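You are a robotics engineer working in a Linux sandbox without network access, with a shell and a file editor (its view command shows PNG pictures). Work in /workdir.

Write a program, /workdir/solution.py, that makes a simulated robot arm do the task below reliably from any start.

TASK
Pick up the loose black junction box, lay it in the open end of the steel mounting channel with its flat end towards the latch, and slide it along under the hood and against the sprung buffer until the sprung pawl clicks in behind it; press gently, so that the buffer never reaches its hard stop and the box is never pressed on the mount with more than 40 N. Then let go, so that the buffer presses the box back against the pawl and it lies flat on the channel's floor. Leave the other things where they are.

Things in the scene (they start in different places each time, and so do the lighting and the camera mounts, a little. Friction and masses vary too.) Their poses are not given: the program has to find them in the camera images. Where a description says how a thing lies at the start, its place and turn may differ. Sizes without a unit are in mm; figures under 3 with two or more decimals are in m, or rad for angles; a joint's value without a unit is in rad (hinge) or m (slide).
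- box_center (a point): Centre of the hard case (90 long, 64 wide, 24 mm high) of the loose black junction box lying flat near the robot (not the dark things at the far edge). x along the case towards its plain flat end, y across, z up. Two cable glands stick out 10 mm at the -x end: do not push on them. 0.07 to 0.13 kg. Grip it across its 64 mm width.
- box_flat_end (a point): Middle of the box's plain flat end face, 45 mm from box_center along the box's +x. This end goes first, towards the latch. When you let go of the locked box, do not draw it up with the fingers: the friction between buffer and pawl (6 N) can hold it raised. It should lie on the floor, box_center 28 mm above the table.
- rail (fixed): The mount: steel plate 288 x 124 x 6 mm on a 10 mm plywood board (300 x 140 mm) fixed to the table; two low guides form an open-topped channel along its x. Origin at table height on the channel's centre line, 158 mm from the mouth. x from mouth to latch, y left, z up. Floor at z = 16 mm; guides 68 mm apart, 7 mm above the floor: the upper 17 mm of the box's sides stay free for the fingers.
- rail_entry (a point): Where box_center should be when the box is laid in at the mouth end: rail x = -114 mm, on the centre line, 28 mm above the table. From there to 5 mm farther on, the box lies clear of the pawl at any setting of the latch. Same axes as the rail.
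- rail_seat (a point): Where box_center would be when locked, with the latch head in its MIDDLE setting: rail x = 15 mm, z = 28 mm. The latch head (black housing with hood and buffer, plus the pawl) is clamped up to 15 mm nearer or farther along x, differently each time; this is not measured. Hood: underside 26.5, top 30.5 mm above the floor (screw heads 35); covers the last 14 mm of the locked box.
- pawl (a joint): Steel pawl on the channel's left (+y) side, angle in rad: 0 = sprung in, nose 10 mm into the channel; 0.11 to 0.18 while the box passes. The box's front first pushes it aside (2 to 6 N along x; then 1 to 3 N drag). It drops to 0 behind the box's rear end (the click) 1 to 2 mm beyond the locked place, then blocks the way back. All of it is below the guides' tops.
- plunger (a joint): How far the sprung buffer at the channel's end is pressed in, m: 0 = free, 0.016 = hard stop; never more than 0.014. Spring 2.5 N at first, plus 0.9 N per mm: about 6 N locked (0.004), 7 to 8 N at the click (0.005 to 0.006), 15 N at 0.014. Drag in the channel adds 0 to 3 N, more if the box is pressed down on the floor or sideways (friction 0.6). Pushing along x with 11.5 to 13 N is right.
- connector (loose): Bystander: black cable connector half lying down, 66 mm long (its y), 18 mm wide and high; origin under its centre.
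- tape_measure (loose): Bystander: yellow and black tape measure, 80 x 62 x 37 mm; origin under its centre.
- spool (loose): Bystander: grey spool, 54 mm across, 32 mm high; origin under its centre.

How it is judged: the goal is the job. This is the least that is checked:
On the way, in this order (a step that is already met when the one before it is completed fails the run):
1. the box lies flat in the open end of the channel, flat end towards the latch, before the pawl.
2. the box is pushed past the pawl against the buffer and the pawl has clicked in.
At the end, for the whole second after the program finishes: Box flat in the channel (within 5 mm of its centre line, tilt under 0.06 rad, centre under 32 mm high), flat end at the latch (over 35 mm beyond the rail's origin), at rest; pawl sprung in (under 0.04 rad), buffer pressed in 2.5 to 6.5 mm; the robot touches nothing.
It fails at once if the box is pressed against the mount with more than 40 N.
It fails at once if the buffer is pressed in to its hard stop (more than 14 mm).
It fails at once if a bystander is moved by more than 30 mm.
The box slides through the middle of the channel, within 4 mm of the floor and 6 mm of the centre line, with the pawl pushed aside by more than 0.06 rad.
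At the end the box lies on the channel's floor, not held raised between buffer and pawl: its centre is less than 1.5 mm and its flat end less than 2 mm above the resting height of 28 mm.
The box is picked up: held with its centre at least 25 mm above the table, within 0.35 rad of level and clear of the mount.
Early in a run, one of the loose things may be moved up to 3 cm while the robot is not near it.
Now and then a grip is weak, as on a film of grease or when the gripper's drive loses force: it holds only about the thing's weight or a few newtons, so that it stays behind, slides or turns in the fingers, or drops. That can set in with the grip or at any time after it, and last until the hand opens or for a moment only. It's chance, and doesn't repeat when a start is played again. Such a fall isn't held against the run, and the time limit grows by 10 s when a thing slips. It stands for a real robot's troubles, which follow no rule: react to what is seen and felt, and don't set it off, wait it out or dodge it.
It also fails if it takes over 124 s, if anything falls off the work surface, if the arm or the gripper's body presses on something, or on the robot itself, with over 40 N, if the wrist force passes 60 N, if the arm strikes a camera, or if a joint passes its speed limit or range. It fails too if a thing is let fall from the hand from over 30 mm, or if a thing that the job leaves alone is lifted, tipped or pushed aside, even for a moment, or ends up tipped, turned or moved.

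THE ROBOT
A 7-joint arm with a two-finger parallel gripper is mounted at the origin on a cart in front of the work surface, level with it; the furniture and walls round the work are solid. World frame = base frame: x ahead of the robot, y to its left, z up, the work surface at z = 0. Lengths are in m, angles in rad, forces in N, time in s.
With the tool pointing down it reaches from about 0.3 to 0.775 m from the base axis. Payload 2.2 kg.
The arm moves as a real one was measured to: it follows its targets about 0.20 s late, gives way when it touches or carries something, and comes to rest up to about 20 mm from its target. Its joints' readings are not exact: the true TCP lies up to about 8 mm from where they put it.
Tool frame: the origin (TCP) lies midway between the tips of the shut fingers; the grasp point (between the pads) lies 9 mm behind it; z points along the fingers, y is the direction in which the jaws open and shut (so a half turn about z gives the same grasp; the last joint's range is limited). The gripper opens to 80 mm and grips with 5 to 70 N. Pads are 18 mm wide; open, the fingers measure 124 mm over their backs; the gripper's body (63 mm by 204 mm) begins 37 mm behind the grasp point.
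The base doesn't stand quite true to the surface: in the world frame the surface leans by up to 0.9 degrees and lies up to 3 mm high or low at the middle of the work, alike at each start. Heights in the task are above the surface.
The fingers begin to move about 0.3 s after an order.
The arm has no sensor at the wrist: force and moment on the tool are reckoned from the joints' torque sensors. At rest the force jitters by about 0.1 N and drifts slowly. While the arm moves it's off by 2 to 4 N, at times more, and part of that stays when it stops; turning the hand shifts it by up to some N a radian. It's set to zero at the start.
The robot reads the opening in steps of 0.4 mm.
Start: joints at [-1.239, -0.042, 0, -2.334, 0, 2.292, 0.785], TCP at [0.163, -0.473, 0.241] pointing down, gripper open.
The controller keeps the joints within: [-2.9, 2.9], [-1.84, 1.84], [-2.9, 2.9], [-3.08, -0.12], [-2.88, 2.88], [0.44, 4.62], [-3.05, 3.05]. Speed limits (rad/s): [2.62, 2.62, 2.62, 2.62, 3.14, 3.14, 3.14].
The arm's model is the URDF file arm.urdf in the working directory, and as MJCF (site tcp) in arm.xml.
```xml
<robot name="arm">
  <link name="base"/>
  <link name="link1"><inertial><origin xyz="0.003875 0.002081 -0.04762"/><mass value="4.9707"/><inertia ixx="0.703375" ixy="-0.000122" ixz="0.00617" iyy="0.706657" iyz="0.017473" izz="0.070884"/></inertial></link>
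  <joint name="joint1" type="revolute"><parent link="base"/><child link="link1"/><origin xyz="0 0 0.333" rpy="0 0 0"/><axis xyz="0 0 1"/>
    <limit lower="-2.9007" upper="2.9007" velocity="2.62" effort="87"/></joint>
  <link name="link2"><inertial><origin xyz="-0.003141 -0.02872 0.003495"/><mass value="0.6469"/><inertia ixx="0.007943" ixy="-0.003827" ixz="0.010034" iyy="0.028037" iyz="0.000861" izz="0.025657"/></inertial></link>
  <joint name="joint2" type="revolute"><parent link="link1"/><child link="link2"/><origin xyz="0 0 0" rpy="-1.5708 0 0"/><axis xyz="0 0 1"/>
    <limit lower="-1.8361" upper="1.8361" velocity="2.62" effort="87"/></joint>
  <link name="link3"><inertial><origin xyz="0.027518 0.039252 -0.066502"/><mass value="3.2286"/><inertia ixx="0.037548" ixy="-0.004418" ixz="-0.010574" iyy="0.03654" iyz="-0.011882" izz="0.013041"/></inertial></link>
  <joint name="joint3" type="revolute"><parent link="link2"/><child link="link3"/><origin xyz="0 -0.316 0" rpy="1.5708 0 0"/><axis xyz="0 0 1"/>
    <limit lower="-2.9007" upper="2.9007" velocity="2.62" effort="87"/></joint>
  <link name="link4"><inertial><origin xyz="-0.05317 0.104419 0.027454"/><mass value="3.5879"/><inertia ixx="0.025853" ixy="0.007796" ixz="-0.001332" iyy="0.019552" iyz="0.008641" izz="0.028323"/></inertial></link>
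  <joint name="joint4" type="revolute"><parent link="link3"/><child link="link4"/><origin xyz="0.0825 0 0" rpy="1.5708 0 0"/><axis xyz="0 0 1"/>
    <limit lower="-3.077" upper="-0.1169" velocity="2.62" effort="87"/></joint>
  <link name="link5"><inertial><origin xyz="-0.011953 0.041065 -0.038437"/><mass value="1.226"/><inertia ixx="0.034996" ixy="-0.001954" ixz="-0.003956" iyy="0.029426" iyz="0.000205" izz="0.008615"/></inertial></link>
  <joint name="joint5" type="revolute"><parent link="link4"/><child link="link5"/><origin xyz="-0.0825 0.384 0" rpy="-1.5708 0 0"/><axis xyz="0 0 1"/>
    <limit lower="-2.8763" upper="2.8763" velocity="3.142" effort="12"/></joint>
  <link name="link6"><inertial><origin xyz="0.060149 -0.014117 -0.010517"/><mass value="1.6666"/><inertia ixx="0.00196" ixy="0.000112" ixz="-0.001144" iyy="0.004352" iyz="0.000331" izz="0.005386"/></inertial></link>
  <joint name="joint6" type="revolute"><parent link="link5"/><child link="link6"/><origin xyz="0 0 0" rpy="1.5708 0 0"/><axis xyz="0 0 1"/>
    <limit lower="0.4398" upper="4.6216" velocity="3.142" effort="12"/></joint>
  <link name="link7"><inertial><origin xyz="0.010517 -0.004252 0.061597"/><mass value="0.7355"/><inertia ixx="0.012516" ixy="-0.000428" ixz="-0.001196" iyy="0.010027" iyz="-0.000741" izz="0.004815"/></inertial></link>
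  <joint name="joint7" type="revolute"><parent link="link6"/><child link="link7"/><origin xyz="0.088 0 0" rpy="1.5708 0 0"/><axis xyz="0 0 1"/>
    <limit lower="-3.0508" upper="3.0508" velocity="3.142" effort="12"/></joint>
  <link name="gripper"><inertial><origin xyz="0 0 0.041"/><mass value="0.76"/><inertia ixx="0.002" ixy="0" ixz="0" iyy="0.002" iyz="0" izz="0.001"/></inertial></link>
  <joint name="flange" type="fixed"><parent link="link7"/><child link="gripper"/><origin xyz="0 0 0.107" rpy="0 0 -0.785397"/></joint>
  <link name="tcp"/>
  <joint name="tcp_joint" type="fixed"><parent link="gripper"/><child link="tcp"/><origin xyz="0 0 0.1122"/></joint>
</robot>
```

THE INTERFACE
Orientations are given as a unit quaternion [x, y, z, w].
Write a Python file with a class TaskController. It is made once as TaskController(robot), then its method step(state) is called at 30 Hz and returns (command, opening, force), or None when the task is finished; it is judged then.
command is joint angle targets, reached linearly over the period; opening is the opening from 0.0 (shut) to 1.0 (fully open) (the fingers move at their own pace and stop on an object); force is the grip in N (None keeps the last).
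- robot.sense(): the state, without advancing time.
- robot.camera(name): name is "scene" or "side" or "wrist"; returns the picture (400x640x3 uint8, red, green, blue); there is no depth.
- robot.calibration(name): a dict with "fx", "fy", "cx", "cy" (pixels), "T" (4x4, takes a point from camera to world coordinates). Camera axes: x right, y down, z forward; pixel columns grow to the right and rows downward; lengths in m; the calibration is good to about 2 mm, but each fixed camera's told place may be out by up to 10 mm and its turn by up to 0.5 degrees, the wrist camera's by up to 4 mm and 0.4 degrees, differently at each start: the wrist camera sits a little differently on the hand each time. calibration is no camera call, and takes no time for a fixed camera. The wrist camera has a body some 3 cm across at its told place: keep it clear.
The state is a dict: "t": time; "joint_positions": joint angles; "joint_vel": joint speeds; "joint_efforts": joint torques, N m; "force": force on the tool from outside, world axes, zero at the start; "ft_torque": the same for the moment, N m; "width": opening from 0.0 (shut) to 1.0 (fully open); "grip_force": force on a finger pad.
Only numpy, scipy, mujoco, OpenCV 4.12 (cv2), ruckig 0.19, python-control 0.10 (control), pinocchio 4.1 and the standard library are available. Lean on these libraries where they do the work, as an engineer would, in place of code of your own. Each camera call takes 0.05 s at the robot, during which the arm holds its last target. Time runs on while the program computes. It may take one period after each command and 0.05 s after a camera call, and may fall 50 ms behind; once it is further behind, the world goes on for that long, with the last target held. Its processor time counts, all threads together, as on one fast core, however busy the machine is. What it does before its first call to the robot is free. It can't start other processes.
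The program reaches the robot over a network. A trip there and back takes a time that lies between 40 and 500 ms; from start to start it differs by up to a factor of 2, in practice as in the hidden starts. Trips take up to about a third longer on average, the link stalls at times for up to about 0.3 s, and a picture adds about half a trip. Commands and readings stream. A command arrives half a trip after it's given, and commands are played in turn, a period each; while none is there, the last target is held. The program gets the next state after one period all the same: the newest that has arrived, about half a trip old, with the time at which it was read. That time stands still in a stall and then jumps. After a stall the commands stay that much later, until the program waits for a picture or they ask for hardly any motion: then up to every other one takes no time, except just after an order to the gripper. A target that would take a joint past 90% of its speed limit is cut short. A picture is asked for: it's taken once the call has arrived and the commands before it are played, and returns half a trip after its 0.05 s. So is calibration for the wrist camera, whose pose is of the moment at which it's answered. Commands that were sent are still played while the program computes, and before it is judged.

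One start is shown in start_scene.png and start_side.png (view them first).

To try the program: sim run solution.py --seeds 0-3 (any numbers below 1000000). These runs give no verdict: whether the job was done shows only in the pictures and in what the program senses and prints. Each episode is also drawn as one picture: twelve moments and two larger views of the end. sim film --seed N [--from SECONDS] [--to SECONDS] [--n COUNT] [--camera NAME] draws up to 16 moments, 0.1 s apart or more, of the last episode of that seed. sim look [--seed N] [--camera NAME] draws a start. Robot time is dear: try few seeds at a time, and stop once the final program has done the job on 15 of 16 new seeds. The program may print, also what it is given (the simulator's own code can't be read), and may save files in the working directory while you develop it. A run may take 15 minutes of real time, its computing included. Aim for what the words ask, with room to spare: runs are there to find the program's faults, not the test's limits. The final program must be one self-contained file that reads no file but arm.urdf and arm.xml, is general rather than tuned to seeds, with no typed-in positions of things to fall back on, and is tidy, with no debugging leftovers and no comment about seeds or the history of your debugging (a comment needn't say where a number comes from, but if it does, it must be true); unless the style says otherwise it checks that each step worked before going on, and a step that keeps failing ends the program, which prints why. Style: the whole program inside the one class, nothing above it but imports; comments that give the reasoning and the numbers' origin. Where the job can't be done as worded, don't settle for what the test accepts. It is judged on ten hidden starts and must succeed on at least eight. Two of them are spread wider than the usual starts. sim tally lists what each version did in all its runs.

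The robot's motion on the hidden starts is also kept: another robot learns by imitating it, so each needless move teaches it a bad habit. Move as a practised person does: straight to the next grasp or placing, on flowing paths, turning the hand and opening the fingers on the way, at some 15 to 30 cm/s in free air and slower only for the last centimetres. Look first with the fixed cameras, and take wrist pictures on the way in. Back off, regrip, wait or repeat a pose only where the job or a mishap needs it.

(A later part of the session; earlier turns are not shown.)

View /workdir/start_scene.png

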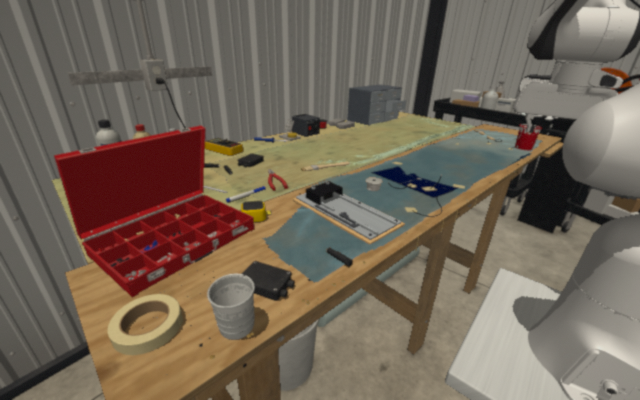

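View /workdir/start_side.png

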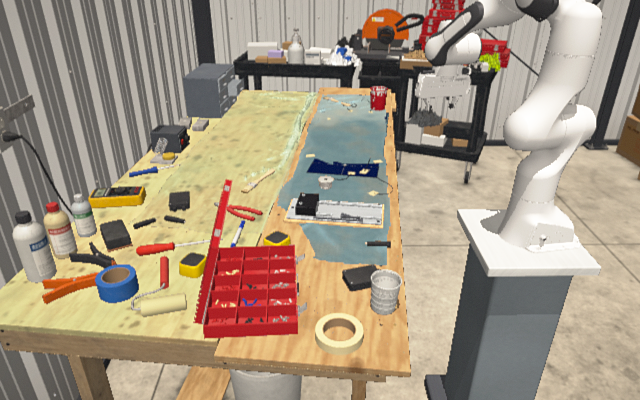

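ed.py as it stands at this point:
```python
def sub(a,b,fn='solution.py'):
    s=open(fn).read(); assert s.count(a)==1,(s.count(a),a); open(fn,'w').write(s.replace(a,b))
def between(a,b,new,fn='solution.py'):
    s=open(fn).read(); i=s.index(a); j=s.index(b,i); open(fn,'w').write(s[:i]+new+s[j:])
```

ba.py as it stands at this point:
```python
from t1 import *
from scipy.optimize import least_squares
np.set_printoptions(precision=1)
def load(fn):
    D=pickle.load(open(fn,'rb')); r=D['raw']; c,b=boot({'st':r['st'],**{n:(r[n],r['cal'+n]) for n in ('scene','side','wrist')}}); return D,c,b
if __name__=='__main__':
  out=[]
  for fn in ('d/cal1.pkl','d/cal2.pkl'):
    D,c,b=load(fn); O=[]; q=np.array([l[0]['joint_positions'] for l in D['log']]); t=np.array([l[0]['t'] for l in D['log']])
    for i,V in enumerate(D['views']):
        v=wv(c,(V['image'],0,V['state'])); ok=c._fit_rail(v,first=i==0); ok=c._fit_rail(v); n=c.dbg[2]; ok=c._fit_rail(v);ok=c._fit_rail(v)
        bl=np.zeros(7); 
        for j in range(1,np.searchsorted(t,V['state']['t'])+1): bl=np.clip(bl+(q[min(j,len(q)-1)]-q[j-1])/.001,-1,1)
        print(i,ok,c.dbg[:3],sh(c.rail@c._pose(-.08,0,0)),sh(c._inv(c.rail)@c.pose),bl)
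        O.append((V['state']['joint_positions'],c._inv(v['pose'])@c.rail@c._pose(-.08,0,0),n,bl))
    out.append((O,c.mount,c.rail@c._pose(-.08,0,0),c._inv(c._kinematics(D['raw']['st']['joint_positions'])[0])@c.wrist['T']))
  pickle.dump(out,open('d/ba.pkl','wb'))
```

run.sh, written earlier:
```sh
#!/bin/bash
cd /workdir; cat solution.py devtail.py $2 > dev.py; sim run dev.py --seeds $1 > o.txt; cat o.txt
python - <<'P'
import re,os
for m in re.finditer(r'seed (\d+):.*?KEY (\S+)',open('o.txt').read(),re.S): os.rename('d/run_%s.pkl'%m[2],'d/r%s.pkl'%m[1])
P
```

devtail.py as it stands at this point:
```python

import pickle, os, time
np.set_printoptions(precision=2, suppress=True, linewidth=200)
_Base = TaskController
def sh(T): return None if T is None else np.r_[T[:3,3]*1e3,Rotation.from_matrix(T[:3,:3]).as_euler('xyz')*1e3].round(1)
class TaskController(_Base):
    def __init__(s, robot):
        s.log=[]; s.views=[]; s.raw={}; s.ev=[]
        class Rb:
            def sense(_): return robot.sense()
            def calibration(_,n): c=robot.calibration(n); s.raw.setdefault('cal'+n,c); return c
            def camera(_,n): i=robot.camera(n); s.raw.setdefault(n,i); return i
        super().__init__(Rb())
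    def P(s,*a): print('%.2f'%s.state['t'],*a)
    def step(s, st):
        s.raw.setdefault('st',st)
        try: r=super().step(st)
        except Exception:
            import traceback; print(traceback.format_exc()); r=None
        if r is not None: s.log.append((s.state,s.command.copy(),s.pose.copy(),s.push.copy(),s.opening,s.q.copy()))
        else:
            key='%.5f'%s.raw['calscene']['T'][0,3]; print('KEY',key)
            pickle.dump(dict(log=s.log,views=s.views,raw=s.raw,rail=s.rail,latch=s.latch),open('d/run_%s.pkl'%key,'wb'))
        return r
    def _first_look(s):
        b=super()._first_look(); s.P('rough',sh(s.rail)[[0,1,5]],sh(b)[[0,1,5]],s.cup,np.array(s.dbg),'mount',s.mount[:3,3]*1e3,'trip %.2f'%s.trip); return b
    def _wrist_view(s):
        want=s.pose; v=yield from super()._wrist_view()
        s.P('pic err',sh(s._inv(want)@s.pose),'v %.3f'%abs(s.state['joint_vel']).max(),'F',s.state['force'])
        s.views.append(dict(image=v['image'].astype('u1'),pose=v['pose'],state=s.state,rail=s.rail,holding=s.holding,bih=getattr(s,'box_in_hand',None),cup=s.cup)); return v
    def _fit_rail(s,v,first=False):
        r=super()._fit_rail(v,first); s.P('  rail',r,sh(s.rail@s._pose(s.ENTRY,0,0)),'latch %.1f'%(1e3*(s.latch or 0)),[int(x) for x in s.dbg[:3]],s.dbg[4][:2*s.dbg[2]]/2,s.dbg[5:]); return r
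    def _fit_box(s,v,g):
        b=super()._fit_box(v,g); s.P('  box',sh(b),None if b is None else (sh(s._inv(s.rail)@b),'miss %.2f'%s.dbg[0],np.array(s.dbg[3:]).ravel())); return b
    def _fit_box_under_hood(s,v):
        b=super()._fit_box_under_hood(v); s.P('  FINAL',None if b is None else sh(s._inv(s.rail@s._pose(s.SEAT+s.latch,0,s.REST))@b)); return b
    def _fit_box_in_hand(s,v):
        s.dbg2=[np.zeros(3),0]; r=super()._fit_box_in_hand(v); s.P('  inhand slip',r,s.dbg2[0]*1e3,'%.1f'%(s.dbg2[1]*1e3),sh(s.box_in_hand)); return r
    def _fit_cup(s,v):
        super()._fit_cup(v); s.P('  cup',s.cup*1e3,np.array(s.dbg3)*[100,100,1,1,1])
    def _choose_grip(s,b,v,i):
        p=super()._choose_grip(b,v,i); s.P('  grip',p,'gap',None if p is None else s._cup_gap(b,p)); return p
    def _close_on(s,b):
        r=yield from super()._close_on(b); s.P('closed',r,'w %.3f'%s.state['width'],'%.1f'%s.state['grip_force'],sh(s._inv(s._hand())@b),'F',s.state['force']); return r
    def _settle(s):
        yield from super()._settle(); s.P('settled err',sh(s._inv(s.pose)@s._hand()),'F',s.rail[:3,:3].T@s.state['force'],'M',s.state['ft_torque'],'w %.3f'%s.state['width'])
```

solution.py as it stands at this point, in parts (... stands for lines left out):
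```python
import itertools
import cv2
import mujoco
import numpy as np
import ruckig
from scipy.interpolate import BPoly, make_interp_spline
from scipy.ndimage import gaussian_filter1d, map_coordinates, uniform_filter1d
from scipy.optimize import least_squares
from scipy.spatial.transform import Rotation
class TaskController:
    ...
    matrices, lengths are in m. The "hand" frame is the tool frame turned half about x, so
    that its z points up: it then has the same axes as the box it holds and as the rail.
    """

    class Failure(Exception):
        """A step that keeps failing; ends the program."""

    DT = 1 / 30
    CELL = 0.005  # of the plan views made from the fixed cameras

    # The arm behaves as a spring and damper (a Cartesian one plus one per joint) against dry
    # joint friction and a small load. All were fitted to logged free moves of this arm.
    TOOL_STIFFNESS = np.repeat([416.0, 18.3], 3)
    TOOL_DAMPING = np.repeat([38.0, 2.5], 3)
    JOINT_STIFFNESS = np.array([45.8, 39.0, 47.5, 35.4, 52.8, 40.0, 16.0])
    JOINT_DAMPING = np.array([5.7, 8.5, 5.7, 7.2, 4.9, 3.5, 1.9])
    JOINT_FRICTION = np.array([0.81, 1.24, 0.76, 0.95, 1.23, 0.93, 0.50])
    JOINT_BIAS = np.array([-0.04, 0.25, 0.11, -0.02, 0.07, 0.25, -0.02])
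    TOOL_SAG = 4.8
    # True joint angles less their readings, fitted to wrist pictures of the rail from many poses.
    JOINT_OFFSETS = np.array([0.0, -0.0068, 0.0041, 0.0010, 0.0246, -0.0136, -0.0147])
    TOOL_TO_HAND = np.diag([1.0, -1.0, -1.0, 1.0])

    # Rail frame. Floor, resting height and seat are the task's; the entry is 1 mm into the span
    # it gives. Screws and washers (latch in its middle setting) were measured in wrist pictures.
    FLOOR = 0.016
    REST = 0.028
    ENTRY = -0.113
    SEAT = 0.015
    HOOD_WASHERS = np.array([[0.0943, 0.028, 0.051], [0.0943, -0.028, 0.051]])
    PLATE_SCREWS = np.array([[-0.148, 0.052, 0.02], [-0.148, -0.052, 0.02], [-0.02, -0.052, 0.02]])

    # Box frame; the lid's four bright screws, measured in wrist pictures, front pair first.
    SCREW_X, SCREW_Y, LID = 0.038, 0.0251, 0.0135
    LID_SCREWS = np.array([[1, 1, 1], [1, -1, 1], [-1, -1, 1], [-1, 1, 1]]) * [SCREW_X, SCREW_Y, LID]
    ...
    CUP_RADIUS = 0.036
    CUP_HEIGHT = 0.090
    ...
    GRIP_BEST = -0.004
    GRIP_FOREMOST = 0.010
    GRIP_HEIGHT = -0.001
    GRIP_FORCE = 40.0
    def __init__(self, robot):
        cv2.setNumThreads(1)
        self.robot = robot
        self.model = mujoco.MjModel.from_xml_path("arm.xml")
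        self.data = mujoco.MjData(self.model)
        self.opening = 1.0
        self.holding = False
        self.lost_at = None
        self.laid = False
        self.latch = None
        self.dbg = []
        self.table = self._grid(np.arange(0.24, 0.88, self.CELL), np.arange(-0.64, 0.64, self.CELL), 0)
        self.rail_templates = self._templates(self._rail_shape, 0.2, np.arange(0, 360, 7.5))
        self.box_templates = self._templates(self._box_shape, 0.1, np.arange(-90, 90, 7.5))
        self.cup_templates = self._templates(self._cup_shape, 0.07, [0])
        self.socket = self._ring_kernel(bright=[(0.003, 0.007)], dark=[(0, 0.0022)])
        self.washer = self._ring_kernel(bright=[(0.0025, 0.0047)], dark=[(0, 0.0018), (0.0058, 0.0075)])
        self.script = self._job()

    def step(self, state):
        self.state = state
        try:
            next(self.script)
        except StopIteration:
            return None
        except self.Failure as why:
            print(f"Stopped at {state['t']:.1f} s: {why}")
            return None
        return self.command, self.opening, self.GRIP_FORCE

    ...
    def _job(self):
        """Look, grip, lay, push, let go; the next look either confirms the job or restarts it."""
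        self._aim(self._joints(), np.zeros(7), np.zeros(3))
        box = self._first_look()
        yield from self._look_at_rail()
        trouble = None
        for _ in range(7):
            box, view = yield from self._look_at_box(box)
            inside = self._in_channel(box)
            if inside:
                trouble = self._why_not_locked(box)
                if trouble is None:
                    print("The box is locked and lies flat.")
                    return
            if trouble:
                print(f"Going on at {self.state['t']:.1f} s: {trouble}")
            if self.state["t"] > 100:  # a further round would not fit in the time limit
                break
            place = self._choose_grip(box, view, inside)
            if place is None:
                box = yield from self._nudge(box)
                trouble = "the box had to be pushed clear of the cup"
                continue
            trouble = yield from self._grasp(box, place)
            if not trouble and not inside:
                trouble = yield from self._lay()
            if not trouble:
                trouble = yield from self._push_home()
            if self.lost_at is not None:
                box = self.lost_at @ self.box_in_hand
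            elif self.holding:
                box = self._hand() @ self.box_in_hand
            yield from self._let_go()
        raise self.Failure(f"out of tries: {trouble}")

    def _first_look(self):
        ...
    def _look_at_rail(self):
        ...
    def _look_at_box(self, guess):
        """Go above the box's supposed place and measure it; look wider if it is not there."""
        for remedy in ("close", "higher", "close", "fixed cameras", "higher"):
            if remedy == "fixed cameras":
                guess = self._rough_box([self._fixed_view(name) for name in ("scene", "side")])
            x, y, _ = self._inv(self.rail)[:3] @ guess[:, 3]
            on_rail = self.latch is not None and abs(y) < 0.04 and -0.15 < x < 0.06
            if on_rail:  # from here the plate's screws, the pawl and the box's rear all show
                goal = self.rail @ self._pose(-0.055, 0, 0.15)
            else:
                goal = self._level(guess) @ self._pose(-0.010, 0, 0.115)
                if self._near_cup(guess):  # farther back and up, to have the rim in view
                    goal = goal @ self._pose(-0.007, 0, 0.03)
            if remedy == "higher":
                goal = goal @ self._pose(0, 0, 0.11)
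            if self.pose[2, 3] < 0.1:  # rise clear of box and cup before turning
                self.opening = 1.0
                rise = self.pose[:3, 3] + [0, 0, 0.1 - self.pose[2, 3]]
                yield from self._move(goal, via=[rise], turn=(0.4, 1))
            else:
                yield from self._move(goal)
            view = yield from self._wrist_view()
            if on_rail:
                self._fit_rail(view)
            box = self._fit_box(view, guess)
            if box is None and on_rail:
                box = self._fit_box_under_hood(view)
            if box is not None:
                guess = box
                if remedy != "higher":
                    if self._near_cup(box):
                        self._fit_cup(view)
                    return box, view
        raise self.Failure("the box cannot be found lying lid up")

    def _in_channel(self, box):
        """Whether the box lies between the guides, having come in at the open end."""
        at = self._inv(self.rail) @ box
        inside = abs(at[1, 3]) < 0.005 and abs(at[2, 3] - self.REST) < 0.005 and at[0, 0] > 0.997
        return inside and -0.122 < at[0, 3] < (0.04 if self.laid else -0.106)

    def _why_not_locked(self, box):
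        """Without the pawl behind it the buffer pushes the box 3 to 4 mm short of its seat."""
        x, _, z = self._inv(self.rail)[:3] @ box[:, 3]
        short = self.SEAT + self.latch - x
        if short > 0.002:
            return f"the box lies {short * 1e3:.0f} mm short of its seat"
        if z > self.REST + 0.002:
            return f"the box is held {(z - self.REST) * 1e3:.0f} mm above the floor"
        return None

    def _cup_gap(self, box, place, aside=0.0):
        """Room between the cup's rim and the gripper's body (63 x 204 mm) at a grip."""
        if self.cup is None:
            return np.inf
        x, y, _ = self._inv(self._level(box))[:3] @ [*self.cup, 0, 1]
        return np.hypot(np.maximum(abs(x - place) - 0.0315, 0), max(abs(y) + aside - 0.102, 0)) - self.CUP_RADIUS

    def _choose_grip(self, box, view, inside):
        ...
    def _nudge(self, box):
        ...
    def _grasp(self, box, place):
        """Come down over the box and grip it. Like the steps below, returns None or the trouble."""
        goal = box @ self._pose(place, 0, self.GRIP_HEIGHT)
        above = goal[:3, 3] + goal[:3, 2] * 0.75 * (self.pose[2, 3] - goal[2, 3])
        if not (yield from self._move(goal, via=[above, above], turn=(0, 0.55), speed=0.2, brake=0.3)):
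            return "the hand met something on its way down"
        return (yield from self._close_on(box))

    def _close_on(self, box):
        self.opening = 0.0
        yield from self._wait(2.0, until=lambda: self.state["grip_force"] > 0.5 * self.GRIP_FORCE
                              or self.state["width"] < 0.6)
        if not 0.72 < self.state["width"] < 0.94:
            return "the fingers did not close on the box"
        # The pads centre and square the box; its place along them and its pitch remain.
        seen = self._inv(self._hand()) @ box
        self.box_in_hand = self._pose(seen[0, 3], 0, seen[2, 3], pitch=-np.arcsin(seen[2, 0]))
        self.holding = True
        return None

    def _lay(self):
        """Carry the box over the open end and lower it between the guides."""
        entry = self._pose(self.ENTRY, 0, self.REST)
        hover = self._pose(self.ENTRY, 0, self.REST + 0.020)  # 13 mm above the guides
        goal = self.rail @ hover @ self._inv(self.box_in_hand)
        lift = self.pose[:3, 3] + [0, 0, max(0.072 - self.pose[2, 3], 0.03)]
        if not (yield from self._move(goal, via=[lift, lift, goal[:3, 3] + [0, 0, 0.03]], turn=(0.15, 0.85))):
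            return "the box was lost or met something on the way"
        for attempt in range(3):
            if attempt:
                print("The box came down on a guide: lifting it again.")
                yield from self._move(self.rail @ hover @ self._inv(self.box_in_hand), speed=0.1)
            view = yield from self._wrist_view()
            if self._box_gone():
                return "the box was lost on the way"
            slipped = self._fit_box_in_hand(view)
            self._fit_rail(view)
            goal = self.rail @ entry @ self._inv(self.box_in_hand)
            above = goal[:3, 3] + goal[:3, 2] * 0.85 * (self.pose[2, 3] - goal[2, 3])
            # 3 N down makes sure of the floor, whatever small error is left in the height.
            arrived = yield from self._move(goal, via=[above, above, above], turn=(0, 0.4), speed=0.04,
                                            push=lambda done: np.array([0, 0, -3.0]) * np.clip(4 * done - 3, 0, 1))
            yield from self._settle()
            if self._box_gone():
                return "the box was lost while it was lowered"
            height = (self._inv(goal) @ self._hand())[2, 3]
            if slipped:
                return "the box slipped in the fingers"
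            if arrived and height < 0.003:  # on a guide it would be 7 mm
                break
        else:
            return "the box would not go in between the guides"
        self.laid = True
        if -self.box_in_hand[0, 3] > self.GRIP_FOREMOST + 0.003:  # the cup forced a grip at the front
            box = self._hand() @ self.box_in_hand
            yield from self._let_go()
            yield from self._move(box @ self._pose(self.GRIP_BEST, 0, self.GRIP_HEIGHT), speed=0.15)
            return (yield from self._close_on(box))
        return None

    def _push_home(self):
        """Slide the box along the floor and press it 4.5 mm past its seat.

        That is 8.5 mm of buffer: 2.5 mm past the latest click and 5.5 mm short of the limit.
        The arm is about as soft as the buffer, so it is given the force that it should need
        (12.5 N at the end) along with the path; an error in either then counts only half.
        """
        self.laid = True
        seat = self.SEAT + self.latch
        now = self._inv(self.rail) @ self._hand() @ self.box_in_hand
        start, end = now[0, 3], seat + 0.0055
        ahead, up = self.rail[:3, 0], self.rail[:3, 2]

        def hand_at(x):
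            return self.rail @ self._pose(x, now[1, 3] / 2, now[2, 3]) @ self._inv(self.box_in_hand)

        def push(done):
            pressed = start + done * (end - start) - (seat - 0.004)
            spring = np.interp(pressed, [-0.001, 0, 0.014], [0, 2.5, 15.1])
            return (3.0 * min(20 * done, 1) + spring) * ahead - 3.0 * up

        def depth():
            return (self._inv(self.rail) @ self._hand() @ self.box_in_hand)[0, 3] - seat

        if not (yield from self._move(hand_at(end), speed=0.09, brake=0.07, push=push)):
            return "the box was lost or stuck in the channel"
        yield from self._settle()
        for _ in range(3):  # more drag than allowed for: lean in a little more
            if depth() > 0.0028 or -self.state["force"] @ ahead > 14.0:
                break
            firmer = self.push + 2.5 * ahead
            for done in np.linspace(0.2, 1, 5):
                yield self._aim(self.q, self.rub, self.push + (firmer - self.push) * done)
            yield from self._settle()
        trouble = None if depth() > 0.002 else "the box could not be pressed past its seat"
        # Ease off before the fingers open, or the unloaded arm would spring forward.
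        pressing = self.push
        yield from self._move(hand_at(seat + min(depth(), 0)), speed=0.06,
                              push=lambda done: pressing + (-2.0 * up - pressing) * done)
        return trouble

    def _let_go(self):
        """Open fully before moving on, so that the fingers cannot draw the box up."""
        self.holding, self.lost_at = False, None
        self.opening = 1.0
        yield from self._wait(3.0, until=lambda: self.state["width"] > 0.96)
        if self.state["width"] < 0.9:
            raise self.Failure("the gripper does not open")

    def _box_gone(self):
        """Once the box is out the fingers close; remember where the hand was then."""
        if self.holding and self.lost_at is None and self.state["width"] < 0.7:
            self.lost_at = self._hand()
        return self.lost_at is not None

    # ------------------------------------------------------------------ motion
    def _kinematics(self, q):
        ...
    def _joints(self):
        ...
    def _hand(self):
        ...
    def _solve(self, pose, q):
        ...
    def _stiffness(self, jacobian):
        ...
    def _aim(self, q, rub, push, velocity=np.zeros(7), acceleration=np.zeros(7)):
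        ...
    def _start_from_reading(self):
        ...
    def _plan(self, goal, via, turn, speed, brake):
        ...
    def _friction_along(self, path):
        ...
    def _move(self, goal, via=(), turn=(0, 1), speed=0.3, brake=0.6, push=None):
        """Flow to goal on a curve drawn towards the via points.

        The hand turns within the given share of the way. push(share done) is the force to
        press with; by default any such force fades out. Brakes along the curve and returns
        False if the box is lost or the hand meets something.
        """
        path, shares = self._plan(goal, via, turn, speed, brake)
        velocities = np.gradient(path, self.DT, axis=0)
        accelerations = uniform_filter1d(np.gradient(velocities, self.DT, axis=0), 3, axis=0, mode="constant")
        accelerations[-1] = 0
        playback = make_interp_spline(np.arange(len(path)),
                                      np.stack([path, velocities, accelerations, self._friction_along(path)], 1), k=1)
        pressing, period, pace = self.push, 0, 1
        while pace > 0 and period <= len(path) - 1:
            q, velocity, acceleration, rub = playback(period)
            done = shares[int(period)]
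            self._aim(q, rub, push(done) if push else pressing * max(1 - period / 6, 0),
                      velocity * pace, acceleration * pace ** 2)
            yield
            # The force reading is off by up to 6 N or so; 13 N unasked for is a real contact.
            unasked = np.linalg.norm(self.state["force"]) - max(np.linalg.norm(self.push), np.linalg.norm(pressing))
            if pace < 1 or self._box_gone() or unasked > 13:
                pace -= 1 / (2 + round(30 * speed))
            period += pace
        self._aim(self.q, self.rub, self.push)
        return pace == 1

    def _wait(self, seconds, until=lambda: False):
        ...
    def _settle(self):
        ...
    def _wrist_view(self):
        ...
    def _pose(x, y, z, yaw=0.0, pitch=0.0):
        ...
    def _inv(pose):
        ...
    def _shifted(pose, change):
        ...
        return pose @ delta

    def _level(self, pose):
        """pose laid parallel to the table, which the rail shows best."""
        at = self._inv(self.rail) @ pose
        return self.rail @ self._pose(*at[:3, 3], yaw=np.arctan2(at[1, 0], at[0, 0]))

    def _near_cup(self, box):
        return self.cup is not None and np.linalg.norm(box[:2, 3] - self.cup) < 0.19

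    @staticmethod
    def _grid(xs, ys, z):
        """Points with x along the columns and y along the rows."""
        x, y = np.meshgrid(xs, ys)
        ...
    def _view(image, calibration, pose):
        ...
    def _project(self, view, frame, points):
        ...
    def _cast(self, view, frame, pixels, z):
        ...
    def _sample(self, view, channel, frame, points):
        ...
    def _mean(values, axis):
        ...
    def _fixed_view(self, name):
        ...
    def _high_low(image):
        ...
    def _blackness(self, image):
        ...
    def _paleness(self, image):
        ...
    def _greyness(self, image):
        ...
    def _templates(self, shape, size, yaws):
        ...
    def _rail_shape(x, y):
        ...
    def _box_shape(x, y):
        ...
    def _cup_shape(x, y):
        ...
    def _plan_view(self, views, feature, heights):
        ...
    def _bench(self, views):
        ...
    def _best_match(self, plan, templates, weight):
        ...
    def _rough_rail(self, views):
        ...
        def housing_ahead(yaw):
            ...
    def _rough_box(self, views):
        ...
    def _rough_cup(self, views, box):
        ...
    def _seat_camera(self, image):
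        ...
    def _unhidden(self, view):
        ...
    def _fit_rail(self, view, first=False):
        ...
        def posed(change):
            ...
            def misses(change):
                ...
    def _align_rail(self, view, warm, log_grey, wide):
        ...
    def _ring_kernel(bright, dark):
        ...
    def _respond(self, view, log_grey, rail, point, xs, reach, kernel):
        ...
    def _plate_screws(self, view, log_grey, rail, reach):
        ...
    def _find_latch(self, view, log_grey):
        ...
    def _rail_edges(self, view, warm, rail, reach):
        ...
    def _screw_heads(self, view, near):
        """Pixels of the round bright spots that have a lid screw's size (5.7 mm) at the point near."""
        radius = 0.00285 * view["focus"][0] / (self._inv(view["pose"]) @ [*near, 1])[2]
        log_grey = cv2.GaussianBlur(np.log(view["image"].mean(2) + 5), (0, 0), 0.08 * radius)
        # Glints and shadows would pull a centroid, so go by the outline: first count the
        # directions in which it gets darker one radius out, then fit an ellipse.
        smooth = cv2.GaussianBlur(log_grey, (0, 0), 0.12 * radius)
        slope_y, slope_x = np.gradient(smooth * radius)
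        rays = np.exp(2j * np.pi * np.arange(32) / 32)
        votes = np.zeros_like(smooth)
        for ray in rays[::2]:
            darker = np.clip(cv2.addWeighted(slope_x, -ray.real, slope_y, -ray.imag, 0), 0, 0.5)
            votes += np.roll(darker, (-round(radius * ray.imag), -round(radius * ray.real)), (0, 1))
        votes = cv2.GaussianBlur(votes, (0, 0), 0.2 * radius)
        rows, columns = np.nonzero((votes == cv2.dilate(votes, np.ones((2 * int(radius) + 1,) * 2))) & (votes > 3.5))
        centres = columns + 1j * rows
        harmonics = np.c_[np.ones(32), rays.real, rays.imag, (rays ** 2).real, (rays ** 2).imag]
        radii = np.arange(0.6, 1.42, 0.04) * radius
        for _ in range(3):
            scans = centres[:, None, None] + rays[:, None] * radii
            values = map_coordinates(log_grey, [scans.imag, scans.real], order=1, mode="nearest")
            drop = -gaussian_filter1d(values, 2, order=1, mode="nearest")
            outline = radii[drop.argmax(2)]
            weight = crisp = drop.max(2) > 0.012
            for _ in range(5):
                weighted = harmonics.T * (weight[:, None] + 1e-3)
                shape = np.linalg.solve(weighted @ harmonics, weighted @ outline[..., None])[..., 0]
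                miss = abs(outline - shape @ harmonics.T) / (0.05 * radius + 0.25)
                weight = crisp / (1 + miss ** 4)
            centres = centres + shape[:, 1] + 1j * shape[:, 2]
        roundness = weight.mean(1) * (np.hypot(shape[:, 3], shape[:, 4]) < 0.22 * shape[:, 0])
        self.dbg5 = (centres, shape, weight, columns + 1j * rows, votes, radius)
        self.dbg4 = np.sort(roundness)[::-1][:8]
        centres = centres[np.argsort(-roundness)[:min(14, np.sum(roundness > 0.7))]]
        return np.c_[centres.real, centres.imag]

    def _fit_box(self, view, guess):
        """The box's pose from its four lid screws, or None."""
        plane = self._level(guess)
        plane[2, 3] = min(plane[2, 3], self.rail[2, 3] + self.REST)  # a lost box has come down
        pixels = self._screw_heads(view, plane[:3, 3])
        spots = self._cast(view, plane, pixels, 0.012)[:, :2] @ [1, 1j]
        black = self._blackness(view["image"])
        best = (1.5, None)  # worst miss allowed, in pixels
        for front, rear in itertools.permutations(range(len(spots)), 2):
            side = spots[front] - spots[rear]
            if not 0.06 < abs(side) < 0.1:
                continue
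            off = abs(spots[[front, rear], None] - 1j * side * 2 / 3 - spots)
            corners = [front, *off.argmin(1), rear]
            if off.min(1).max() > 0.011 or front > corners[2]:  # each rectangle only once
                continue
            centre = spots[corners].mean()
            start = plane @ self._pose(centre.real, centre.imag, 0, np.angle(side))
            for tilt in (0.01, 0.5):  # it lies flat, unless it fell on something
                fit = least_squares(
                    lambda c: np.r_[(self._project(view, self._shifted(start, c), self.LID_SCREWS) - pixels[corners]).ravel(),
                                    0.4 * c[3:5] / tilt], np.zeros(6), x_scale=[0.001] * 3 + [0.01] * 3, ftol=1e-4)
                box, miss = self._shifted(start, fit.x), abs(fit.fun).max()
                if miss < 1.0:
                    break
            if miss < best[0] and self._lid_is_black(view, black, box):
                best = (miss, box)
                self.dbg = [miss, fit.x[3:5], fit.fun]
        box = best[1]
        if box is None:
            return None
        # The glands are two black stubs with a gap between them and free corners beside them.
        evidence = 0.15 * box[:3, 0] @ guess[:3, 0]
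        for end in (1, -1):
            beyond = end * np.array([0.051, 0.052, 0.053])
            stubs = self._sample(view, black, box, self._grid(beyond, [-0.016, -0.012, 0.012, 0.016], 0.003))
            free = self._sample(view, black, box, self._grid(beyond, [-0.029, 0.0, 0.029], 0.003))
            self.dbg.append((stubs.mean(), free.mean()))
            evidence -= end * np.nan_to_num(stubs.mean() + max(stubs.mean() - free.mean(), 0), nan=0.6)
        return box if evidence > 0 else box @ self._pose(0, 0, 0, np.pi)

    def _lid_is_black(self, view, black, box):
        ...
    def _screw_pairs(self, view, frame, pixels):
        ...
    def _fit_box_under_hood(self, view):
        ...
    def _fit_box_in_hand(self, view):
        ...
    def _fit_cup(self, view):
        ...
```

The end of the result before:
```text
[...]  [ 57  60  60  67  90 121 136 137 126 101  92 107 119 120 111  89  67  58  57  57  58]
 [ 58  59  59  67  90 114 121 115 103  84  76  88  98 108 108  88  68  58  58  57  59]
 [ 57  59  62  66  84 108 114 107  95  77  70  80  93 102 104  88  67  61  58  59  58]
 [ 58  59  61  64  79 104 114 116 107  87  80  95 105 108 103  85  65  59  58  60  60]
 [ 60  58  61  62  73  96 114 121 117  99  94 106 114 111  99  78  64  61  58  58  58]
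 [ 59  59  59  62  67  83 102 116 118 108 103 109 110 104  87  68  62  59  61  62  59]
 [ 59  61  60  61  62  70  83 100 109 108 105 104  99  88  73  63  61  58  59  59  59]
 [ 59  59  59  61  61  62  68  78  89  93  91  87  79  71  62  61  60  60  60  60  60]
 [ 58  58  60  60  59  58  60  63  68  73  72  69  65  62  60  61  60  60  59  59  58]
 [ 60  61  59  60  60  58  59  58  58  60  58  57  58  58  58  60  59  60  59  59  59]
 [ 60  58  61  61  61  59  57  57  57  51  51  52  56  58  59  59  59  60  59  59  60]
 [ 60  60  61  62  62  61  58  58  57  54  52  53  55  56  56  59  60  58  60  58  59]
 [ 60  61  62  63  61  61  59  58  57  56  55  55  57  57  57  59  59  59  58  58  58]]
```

```bash
cd /workdir; python - <<'E'
from ed import *
sub('(5.7 mm)','(6 mm)'); sub('radius = 0.00285 *','radius = self.K * 0.003 *')
sub('    DT = 1 / 30\n','    DT = 1 / 30\n    K = 1\n')
sub('''        log_grey = cv2.GaussianBlur(np.log(view["image"].mean(2) + 5), (0, 0), 0.08 * radius)
''','''        log_grey = cv2.morphologyEx(np.log(view["image"].mean(2) + 5), cv2.MORPH_CLOSE,  # fills the cross slots
                                    np.ones((2 * round(0.25 * radius) + 1,) * 2))
        log_grey = cv2.GaussianBlur(log_grey, (0, 0), 0.08 * radius)
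''')
sub('votes, (0, 0), 0.2 * radius)','votes, (0, 0), 0.35 * radius)'); sub('votes > 3.5','votes > 2.5')
sub('np.arange(0.6, 1.42, 0.04)','np.arange(0.64, 1.45, 0.04)')
E
cat > t8.py <<'E'
from ba import *
import glob
np.set_printoptions(precision=2)
bad={k:[] for k in (.8,.9,1,1.1,1.2)}; n=0
for fn in sorted(glob.glob('d/r[0-9]*.pkl')):
    D,c,b=load(fn); c.latch=D['latch']; o=[]
    for i,V in enumerate(D['views'][1:],1):
      n+=1
      for K in bad:
        c.K=K; c.rail=V['rail']; v=wv(c,(V['image'],0,V['state']))
        if V['holding']: c.box_in_hand=V['bih']; ok=not c._fit_box_in_hand(v); r=c.dbg2[0][2]*1e3
        else:
            g=c.pose@c._pose(.02,0,0); g[2,3]=.017; x=c._fit_box(v,g); r=None
            if x is None: x=c._fit_box_under_hood(v); r=None if x is None else sh(c._inv(c.rail@c._pose(.015+c.latch,0,.028))@x)[2]
            ok=x is not None
        if not ok: bad[K].append((fn[3:-4],i))
        if K==1 and r is not None: o.append(round(float(r),1))
    print(fn,o)
print(n,bad)
E
OMP_NUM_THREADS=1 python t8.py
```

```text
d/r1.pkl [0.4, -0.0]
d/r20.pkl [0.3, 0.2]
d/r21.pkl [0.2, 0.0, 0.0, 0.1]
d/r22.pkl [-0.4, -0.5]
d/r23.pkl [0.1, -0.1]
d/r24.pkl [0.3, -0.2]
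d/r25.pkl [0.0, -0.0]
d/r5.pkl [0.3, 0.4, -0.1, 0.2]
d/r7.pkl [1.1, 1.6, 0.3]
d/r8.pkl [0.4, 0.3]
d/r9.pkl [-0.1, -0.3]
44 {0.8: [('25', 1), ('7', 4)], 0.9: [('7', 4)], 1: [], 1.1: [], 1.2: [('21', 2), ('21', 3), ('21', 4), ('22', 2), ('24', 1), ('5', 5), ('8', 2)]}
```

```bash
cd /workdir; cat > t9.py <<'E'
from ba import *
import glob
np.set_printoptions(precision=2)
c=TC(None); R_=[]
for fn in sorted(glob.glob('d/r[0-9]*.pkl')):
    D=pickle.load(open(fn,'rb')); L=D['log']; t=np.array([l[0]['t'] for l in L]); Qd=np.array([l[5] for l in L])
    for n,V in enumerate(D['views']):
        i=np.searchsorted(t,V['state']['t'])-1; q=V['state']['joint_positions']+c.JOINT_OFFSETS; J=c._kinematics(q)[1]
        tau=c._stiffness(J)@(L[i][1]+c.JOINT_OFFSETS-q)-J[2]*(c.TOOL_SAG+V['holding'])-c.JOINT_BIAS
        d=Qd[i]-Qd[i-13]; R_.append((tau,np.sign(d)*(abs(d)>.0005),J[2],V['holding'],q-Qd[i]))
T,S,Jz,H,E=[np.array(x) for x in zip(*R_)]
for j in range(7):
    p,m=T[S[:,j]>0,j],T[S[:,j]<0,j]; print(j,'f',c.JOINT_FRICTION[j],len(p),len(m),'+ %.2f±%.2f  - %.2f±%.2f'%(p.mean(),p.std(),m.mean(),m.std()),'err+ %.1f err- %.1f'%(E[S[:,j]>0,j].mean()*1e3,E[S[:,j]<0,j].mean()*1e3))
E
python t9.py 2>/dev/null
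```

```text
0 f 0.81 23 22 + 0.71±0.35  - -0.69±0.17 err+ 0.4 err- -0.5
1 f 1.24 38 17 + 1.00±0.17  - -0.78±0.10 err+ 0.9 err- -1.1
2 f 0.76 0 0 + nan±nan  - nan±nan err+ nan err- nan
3 f 0.95 34 18 + 1.13±0.29  - -1.33±0.32 err+ 0.0 err- 1.0
4 f 1.23 0 11 + nan±nan  - -1.20±0.02 err+ nan err- -0.7
5 f 0.93 25 29 + 1.14±0.08  - -1.06±0.14 err+ -1.2 err- 0.4
6 f 0.5 25 20 + 0.50±0.04  - -0.50±0.05 err+ 0.2 err- -0.5
```

```bash
cd /workdir; sed -i '/dbg/d; /^    K = 1$/d; s/self.K \* //' solution.py; python - <<'E'
from ed import *
sub('[0.81, 1.24, 0.76, 0.95, 1.23, 0.93, 0.50]','[0.72, 0.96, 0.76, 1.17, 1.21, 1.08, 0.50]')
sub('[-0.04, 0.25, 0.11, -0.02, 0.07, 0.25, -0.02]','[-0.03, 0.35, 0.11, -0.10, 0.07, 0.29, -0.02]')
between('    def _close_on(self','    def _let_go','''    def _close_on(self, box):
        for attempt in range(2):
            if attempt:
                print("The grip feels weak: taking it again.")
                yield from self._let_go()
            self.opening = 0.0
            yield from self._wait(1.8, until=lambda: self._grip_firm() or self.state["width"] < 0.6)
            if not 0.74 < self.state["width"] < 0.86:  # 64 mm is 0.8
                return "the fingers did not close on the box"
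            if self._grip_firm():
                break
        # The pads centre and square the box; its place along them and its pitch remain.
        seen = self._inv(self._hand()) @ box
        self.box_in_hand = self._pose(seen[0, 3], 0, seen[2, 3], pitch=-np.arcsin(seen[2, 0]))
        self.holding = True
        return None

    def _carry(self):
        """Lift the box and bring it over the open end, high enough to clear connector and mount."""
        start = self.pose
        # Rise at a slant: away from the cup, else backwards, as the organiser's catches overhang.
        away = start[:2, 3] - self.cup if self._near_cup(start, 0.16) else -start[:2, 0]
        lift = start[:3, 3] + [*(0.012 * away / np.linalg.norm(away)), max(0.075 - start[2, 3], 0.03)]
        goal = self._hand_for(self.ENTRY, 0, self.HOVER)
        if (yield from self._move(goal, via=[lift, lift, goal[:3, 3] + [0, 0, 0.03]], turn=(0.15, 0.85))):
            return None
        if self._box_gone():
            return "the box was lost on the way"
        # Opening here would drop it, so put it back where there was room for it.
        yield from self._move(start, via=[lift, lift] if self.pose[2, 3] > 0.05 else [], turn=(0, 0.6), speed=0.1)
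        return "the box met something on the way"

    def _lay(self):
        """Measure box and channel in one picture, then lower the box between the guides."""
        for attempt in range(3):
            if attempt:
                print("The box came down on a guide: lifting it again.")
                yield from self._move(self._hand_for(self.ENTRY, 0, self.HOVER), speed=0.1)
            view = yield from self._wrist_view()
            if self._box_gone():
                return "the box was lost on the way"
            slipped = self._fit_box_in_hand(view)
            self._fit_rail(view)
            goal = self._hand_for(self.ENTRY, 0, self.REST)
            above = goal[:3, 3] + goal[:3, 2] * 0.85 * (self.pose[2, 3] - goal[2, 3])
            # A soft landing; 2 N down at the very end makes sure of the floor.
            yield from self._move(goal, via=[above, above, above], turn=(0, 0.4), speed=0.05, brake=0.04,
                                  push=lambda done: np.array([0, 0, np.interp(done, [0.93, 1], [0, -2.0])]))
            yield from self._settle()
            if self._box_gone():
                return "the box was lost while it was lowered"
            if slipped:  # once let go it lies flat and can be gripped afresh
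                return "the box slipped in the fingers"
            if (self._inv(goal) @ self._hand())[2, 3] < 0.003:  # on a guide it would be 7 mm
                break
        else:
            return "the box would not go in between the guides"
        self.laid = True
        # A grip at the front, forced by the cup, or a weak one will not do for the push.
        if -self.box_in_hand[0, 3] > self.GRIP_FOREMOST + 0.002 or not self._grip_firm():
            box = self._hand() @ self.box_in_hand
            yield from self._let_go()
            yield from self._move(box @ self._pose(self.GRIP_BEST, 0, self.GRIP_HEIGHT), speed=0.15)
            return (yield from self._close_on(box))
        return None

    def _push_home(self):
        """Slide the box along the floor and press it some 4 mm past its seat.

        That is 8 mm of buffer: 2 mm past the latest click and 6 mm short of the limit. The arm
        gives way, so it is asked for the force that should be needed (spring plus 3 N of drag)
        along with the path. So asked, it was measured to stop about 1.5 mm short of its goal.
        """
        self.laid = True
        seat = self.SEAT + self.latch
        start, aside, height = self._held_box()
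        end = seat + 0.0055
        ahead, up = self.rail[:3, 0], self.rail[:3, 2]

        def push(done):
            pressed = start + done * (end - start) - (seat - 0.004)
            spring = np.interp(pressed, [-0.001, 0, 0.014], [0, 2.5, 15.1])
            return (3.0 * min(20 * done, 1) + spring) * ahead - 3.0 * up

        if not (yield from self._move(self._hand_for(end, aside / 2, height), speed=0.09, brake=0.07, push=push)):
            trouble = "the box was lost or stuck in the channel"
        else:
            yield from self._settle()
            for _ in range(3):  # more drag than allowed for: lean in a little more
                if self._held_box()[0] > seat + 0.0028 or -self.state["force"] @ ahead > 14.0:
                    break
                for _ in range(5):
                    self._aim(self.q, self.rub, self.push + 0.5 * ahead)
                    yield
                yield from self._settle()
            trouble = None if self._held_box()[0] > seat + 0.002 else "the box would not go past its seat"
        # Ease off before the fingers open, or the unloaded arm would spring forward.
        pressing = self.push
        yield from self._move(self._hand_for(min(self._held_box()[0], seat), aside / 2, height), speed=0.06,
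                              push=lambda done: pressing + (-2.0 * up - pressing) * done)
        return trouble

''')
sub('''    def _box_gone(self):''','''    def _hand_for(self, x, y, z):
        """The hand's pose that puts the held box square to the rail with its centre there."""
        return self.rail @ self._pose(x, y, z) @ self._inv(self.box_in_hand)

    def _held_box(self):
        """The held box's centre in the rail's frame."""
        return (self._inv(self.rail) @ self._hand() @ self.box_in_hand)[:3, 3]

    def _grip_firm(self):
        return self.state["grip_force"] > 0.5 * self.GRIP_FORCE

    def _box_gone(self):''')
sub('    ENTRY = -0.113\n','    HOVER = REST + 0.020  # the box\'s underside 13 mm above the guides\n    ENTRY = -0.113\n')
sub('''            if not trouble and not inside:
                trouble = yield from self._lay()
''','''            if not inside:
                trouble = trouble or (yield from self._carry()) or (yield from self._lay())
''')
sub('''            if not trouble:
                trouble = yield from self._push_home()
            if self.lost_at is not None:
                box = self.lost_at @ self.box_in_hand
            elif self.holding:
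                box = self._hand() @ self.box_in_hand
''','''            trouble = trouble or (yield from self._push_home())
            if self.holding:  # the box is, or has fallen, about here
                box = (self.lost_at if self._box_gone() else self._hand()) @ self.box_in_hand
                box[2, 3] = self.rail[2, 3] + 0.02
''')
sub('''        plane[2, 3] = min(plane[2, 3], self.rail[2, 3] + self.REST)  # a lost box has come down
        pixels = self._screw_heads(view, plane[:3, 3])
        spots = self._cast(view, plane, pixels, 0.012)''','''        pixels = self._screw_heads(view, plane[:3] @ [0, 0, self.LID, 1])
        spots = self._cast(view, plane, pixels, self.LID)''')
sub('''    def _near_cup(self, box):
        return self.cup is not None and np.linalg.norm(box[:2, 3] - self.cup) < 0.19''','''    def _near_cup(self, pose, within=0.19):
        return self.cup is not None and np.linalg.norm(pose[:2, 3] - self.cup) < within''')
sub('self._pose(-0.010, 0, 0.115)','self._pose(-0.002, 0, 0.115)'); sub('self._pose(-0.007, 0, 0.03)','self._pose(-0.009, 0, 0.03)')
sub('on_rail = self.latch is not None and abs(y)','on_rail = abs(y)')
sub('''            # The force reading is off by up to 6 N or so; 13 N unasked for is a real contact.
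            unasked = np.linalg.norm(self.state["force"]) - max(np.linalg.norm(self.push), np.linalg.norm(pressing))
            if pace < 1 or self._box_gone() or unasked > 13:
''','''            # The force reading is off by up to 6 N or so, and a mere tap shows as one high
            # reading; 13 N unasked for in two readings running is a real obstacle.
            unasked = min(self.forces) - max(np.linalg.norm(self.push), np.linalg.norm(pressing))
            if pace < 1 or (self._box_gone() and not lost) or unasked > 13:
''')
sub('pressing, period, pace = self.push, 0, 1','pressing, lost, period, pace = self.push, self._box_gone(), 0, 1')
sub('''        self.state = state
        try:''','''        if self.state is None or state["t"] > self.state["t"]:  # a stalled link repeats its last state
            self.forces = (self.forces[1], np.linalg.norm(state["force"]))
        self.state = state
        try:''')
sub('        self.opening = 1.0\n        self.holding','        self.state = None\n        self.forces = (0.0, 0.0)\n        self.opening = 1.0\n        self.holding')
sub('''                trouble = self._why_not_locked(box)
                if trouble is None:
                    print("The box is locked and lies flat.")
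                    return
''','''                x, _, z = (self._inv(self.rail) @ box)[:3, 3] - [self.SEAT + self.latch, 0, self.REST]
                trouble = f"the box lies {x * 1e3:+.1f} mm from its seat, {z * 1e3:+.1f} mm from its resting height"
                # Without the pawl behind it the buffer would push the box 3 to 4 mm back.
                if x > -0.002 and z < 0.0015:
                    print(f"Locked: {trouble}.")
                    return
''')
between('    def _why_not_locked','    def _cup_gap','')
E
python - <<'E'
import re
s=open('/workdir/devtail.py').read()
s=s.replace("np.array(s.dbg),","").replace(",[int(x) for x in s.dbg[:3]],s.dbg[4][:2*s.dbg[2]]/2,s.dbg[5:]","")
s=s.replace("(sh(s._inv(s.rail)@b),'miss %.2f'%s.dbg[0],np.array(s.dbg[3:]).ravel())","sh(s._inv(s.rail)@b)")
s=s.replace("s.dbg2=[np.zeros(3),0]; r=","o=s.box_in_hand; r=").replace("s.dbg2[0]*1e3,'%.1f'%(s.dbg2[1]*1e3),","sh(s._inv(o)@s.box_in_hand),").replace(",np.array(s.dbg3)*[100,100,1,1,1]","")
open('/workdir/devtail.py','w').write(s)
E
cat > inj.py <<'E'
_Dev=TaskController
class TaskController(_Dev):
    """fault injection: MODE picks what goes wrong"""
    phase=None; n=0; used=False
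    def _carry(s):
        s.phase='carry'; s.n=0; r=yield from super()._carry(); s.phase=None; return r
    def _push_home(s):
        s.phase='push'; s.n=0; r=yield from super()._push_home(); s.phase=None; s.used=s.used or s.mode[0]=='push'; return r
    def step(s,st):
        r=super().step(st)
        if r is None: return r
        s.mode=MODES[int(s.raw['calscene']['T'][0,3]*1e5)%len(MODES)] if isinstance(MODES,list) else MODES['%.5f'%s.raw['calscene']['T'][0,3]]
        s.n+=1; ph,a,b,op,f=s.mode
        if not s.used and s.phase==ph and s.n>=a:
            if s.n==a: print('INJECT',s.mode)
            if s.n>=b: s.used=True
            return r[0],op,f
        return r
MODES={'0.13664':('carry',30,36,.9,40),'0.10639':('carry',38,44,.9,40),'0.11283':('push',1,400,0.,5),'0.11875':('carry',1,18,.88,40)}
E
./run.sh 0,1,8,9 inj.py | grep -v 'rough\|printed\|KEY\|drawn\|box None\|rail True'
```

```text
seed 0: ran (30.96 s, 0.22 s of it while the program computed)
  peaks (forces smoothed over 0.04 s; joint_speed as a share of its limit): {'wrist_N': 10.37, 'joint_speed': 0.25}
    4.62 pic err [0.1 1.3 0.6 0.2 1.5 2.2] v 0.002 F [-5.47 -1.93 -2.1 ]
    7.26 pic err [-1.5 -1.1 -0.1  0.5 -1.5 -2.4] v 0.003 F [-7.15 -3.29 -0.3 ]
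    7.26   box [527.1  67.8  17.   10.5   0.6  80.5] [-151.4  245.4   12.1    6.8    1.1  370.3]
    7.26   grip -0.003999999999999976 gap 0.11120308661051201
    9.70 closed None w 0.790 40.0 [ 4.6  1.2  1.1  0.7 -0.4  1.7] F [-7.16 -3.88  0.39]
    INJECT ('carry', 1, 18, 0.88, 40)
    14.80 pic err [ 0.8  0.8 -0.  -0.8 -2.3  2.2] v 0.002 F [-5.83 -2.81 -1.34]
    14.80   box [527.6  66.4  18.1   2.6  -1.6  81.5] [-150.6  244.2   13.2   -1.1   -1.1  371.3]
    Going on at 14.8 s: the box was lost on the way
    14.80   grip -0.003999999999999976 gap 0.11263759490436018
    17.69 closed None w 0.790 40.0 [ 4.8 -0.1  0.9  0.3 -0.6 -1.5] F [-6.87 -2.98  0.16]
    20.08 pic err [-0.7  0.4 -0.2 -0.2  0.7  1.8] v 0.001 F [-5.57  0.03 -0.88]
    20.08   inhand slip False [ 0.1 -0.5 -0.9  0.   0.   7.2] [ 4.9 -0.5  0.  -0.  -0.6  7.2]
    22.01 settled err [-0.8  0.5  0.6  0.6  0.4 -1.7] F [-5.03 -1.04  1.16] M [0.05 0.9  0.2 ] w 0.790
    25.42 settled err [-1.6 -2.8  0.7 -4.3  7.9  1.6] F [-14.12  -4.06   0.32] M [0.04 2.93 0.2 ] w 0.790
    29.45 pic err [-0.3 -1.  -0.1 -0.7  0.  -2.4] v 0.008 F [-4.97 -1.48 -1.47]
    29.45   FINAL [-0.3 -1.9  0.5 -0.   0.  -3.9]
    Locked: the box lies -0.3 mm from its seat, +0.5 mm from its resting height.
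seed 1: ran (33.7 s, 0.36 s of it while the program computed)
  peaks (forces smoothed over 0.04 s; joint_speed as a share of its limit): {'wrist_N': 10.52, 'joint_speed': 0.25}
    4.90 pic err [0.6 0.7 0.4 0.4 1.5 2.1] v 0.002 F [0.28 4.98 1.01]
    7.50 pic err [-0.2 -1.2 -0.4  0.4  0.7 -2.6] v 0.002 F [0.65 4.   0.32]
    7.50   box [543.6 179.5  18.2   3.3   3.1 -16.1] [-28.1 267.4  14.5   3.6   2.7 -99.5]
    7.50   cup [448.03 314.03]
    7.50   grip -0.003999999999999976 gap 0.03351138302626005
    10.07 closed None w 0.790 40.0 [ 4.4  1.6  0.9  0.2 -0.5  2.8] F [2.   4.8  1.13]
    INJECT ('carry', 30, 36, 0.9, 40)
    15.44 pic err [ 0.6 -1.1  0.9 -0.1  0.6 -1.2] v 0.003 F [ 1.21  4.35 -0.41]
    15.44   box [478.7  38.7  17.2   1.    1.7 246.4] [-104.7  132.3   13.5    1.1    0.6  163.2]
    Going on at 15.4 s: the box was lost on the way
    15.44   grip 0.010000000000000037 gap 0.1364553939491224
    18.49 closed None w 0.790 40.2 [-12.4  -0.6  -3.8   1.    6.9  -1.6] F [-3.58  5.63 15.86]
    20.62 pic err [-0.8 -0.7 -0.5  1.1  0.2 -2.4] v 0.003 F [ 2.04  4.44 -0.95]
    20.62   inhand slip False [-0.5 -0.2  0.   0.   0.  19.4] [-12.9  -0.2  -3.8   0.1   6.9  19.4]
    22.66 settled err [-0.7  0.4  0.7 -0.   0.5  1.6] F [1.71 5.44 2.71] M [ 0.12 -0.03  0.46] w 0.790
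    25.21 closed None w 0.790 40.0 [ 4.6 -0.7  2.2  0.7  3.1 -0.7] F [2.92 5.67 0.33]
    28.41 settled err [-1.5 -2.6  0.8  0.5  8.   0.2] F [-7.34  2.7   0.21] M [-0.4   2.04  0.44] w 0.790
    32.17 pic err [ 0.4 -0.9  0.3 -0.6 -1.8 -2. ] v 0.002 F [ 1.66  5.99 -0.46]
    32.17   FINAL [-0.3 -1.9  0.5  0.   0.  -7.1]
    Locked: the box lies -0.3 mm from its seat, +0.5 mm from its resting height.
seed 8: ran (27.87 s, 0.27 s of it while the program computed)
  peaks (forces smoothed over 0.04 s; joint_speed as a share of its limit): {'wrist_N': 10.41, 'joint_speed': 0.38}
    5.14 pic err [0.5 0.8 0.3 0.4 1.7 2.1] v 0.003 F [5.04 0.79 0.22]
    7.72 pic err [-0.5 -1.9 -0.4  0.9 -0.7 -2.9] v 0.002 F [ 3.55 -1.35  1.25]
    7.72   box [ 493.6  134.4   17.6    0.7    2.5 -334.9] [ -64.4  221.7   13.6   -0.4    2.6 -348.5]
    7.72   cup [450. 310.]
    7.72   grip -0.003999999999999976 gap 0.044372592702638776
    10.22 closed None w 0.790 40.0 [ 4.5  0.4  1.2  0.3 -0.6 -1.4] F [3.75 0.55 0.85]
    INJECT ('carry', 38, 44, 0.9, 40)
    12.89 pic err [ 0.   0.1  0.7 -0.3 -1.   1.8] v 0.002 F [5.7  1.37 0.19]
    16.36 pic err [ 0.9 -1.1  0.6 -0.1  1.  -1.2] v 0.002 F [ 4.67 -0.06 -1.28]
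    16.36   box [449.2 -88.6  32.2   0.4   1.7  32.2] [-111.6   -1.    28.4   -0.7    1.3   18.1]
    Going on at 16.4 s: the box lies -137.4 mm from its seat, +0.4 mm from its resting height
    16.36   grip -0.004 gap 0.26037262097614927
    19.14 closed None w 0.790 40.0 [ 4.2 -1.   1.5 -0.6 -0.3 -1.2] F [ 4.97  1.43 -0.03]
    22.51 settled err [-1.4 -0.9  0.7  1.5  8.5  0.5] F [-4.51  1.02  0.12] M [-0.27  2.01 -0.34] w 0.790
    26.35 pic err [ 0.6 -0.7 -0.  -0.5 -2.  -2.1] v 0.002 F [5.14 0.17 0.22]
    26.35   FINAL [ 0.1 -1.7  0.8  0.   0.  -2. ]
    Locked: the box lies +0.1 mm from its seat, +0.8 mm from its resting height.
seed 9: ran (24.1 s, 0.21 s of it while the program computed)
  peaks (forces smoothed over 0.04 s; joint_speed as a share of its limit): {'wrist_N': 10.26, 'joint_speed': 0.38}
    5.17 pic err [0.4 0.9 0.3 0.3 1.7 2.1] v 0.002 F [-2.15  2.38 -0.37]
    7.88 pic err [-0.8 -1.7 -0.7  0.8 -0.6 -2.7] v 0.003 F [-0.81  1.43 -0.68]
    7.88   box [ 471.4  165.3   18.3    3.1   -2.7 -381.4] [-115.5  264.1   14.7    1.5    2.9 -394. ]
    7.88   cup [452.46 317.06]
    7.88   grip -0.003999999999999976 gap 0.014024628072107657
    10.54 closed None w 0.790 40.0 [ 4.5  0.6  1.1  0.2 -0.8  0.5] F [-0.38  1.37 -1.27]
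    13.28 pic err [-1.  -0.2 -0.9  0.4  1.6 -1.7] v 0.002 F [-1.11  1.47 -2.58]
    13.28   inhand slip False [-1.  -0.3 -0.2  0.   0.   3.1] [ 3.5 -0.3  0.9 -0.  -0.8  3.1]
    15.25 settled err [-0.8  0.5  0.4  0.2  0.8  1.6] F [-1.71  2.51  1.34] M [-0.07  0.07 -0.09] w 0.790
    INJECT ('push', 1, 400, 0.0, 5)
    18.63 settled err [-2.1 -1.9 -0.1 -0.4 10.5  0.7] F [-11.75   0.66  -1.48] M [-0.53  1.91 -0.09] w 0.795
    22.52 pic err [ 0.4 -0.7  0.3 -0.4 -1.6 -2.1] v 0.002 F [-0.67  1.83 -2.12]
    22.52   FINAL [ 0.1 -1.8 -0.1  0.   0.  -3.2]
    Locked: the box lies +0.1 mm from its seat, -0.1 mm from its resting height.
4 run
```

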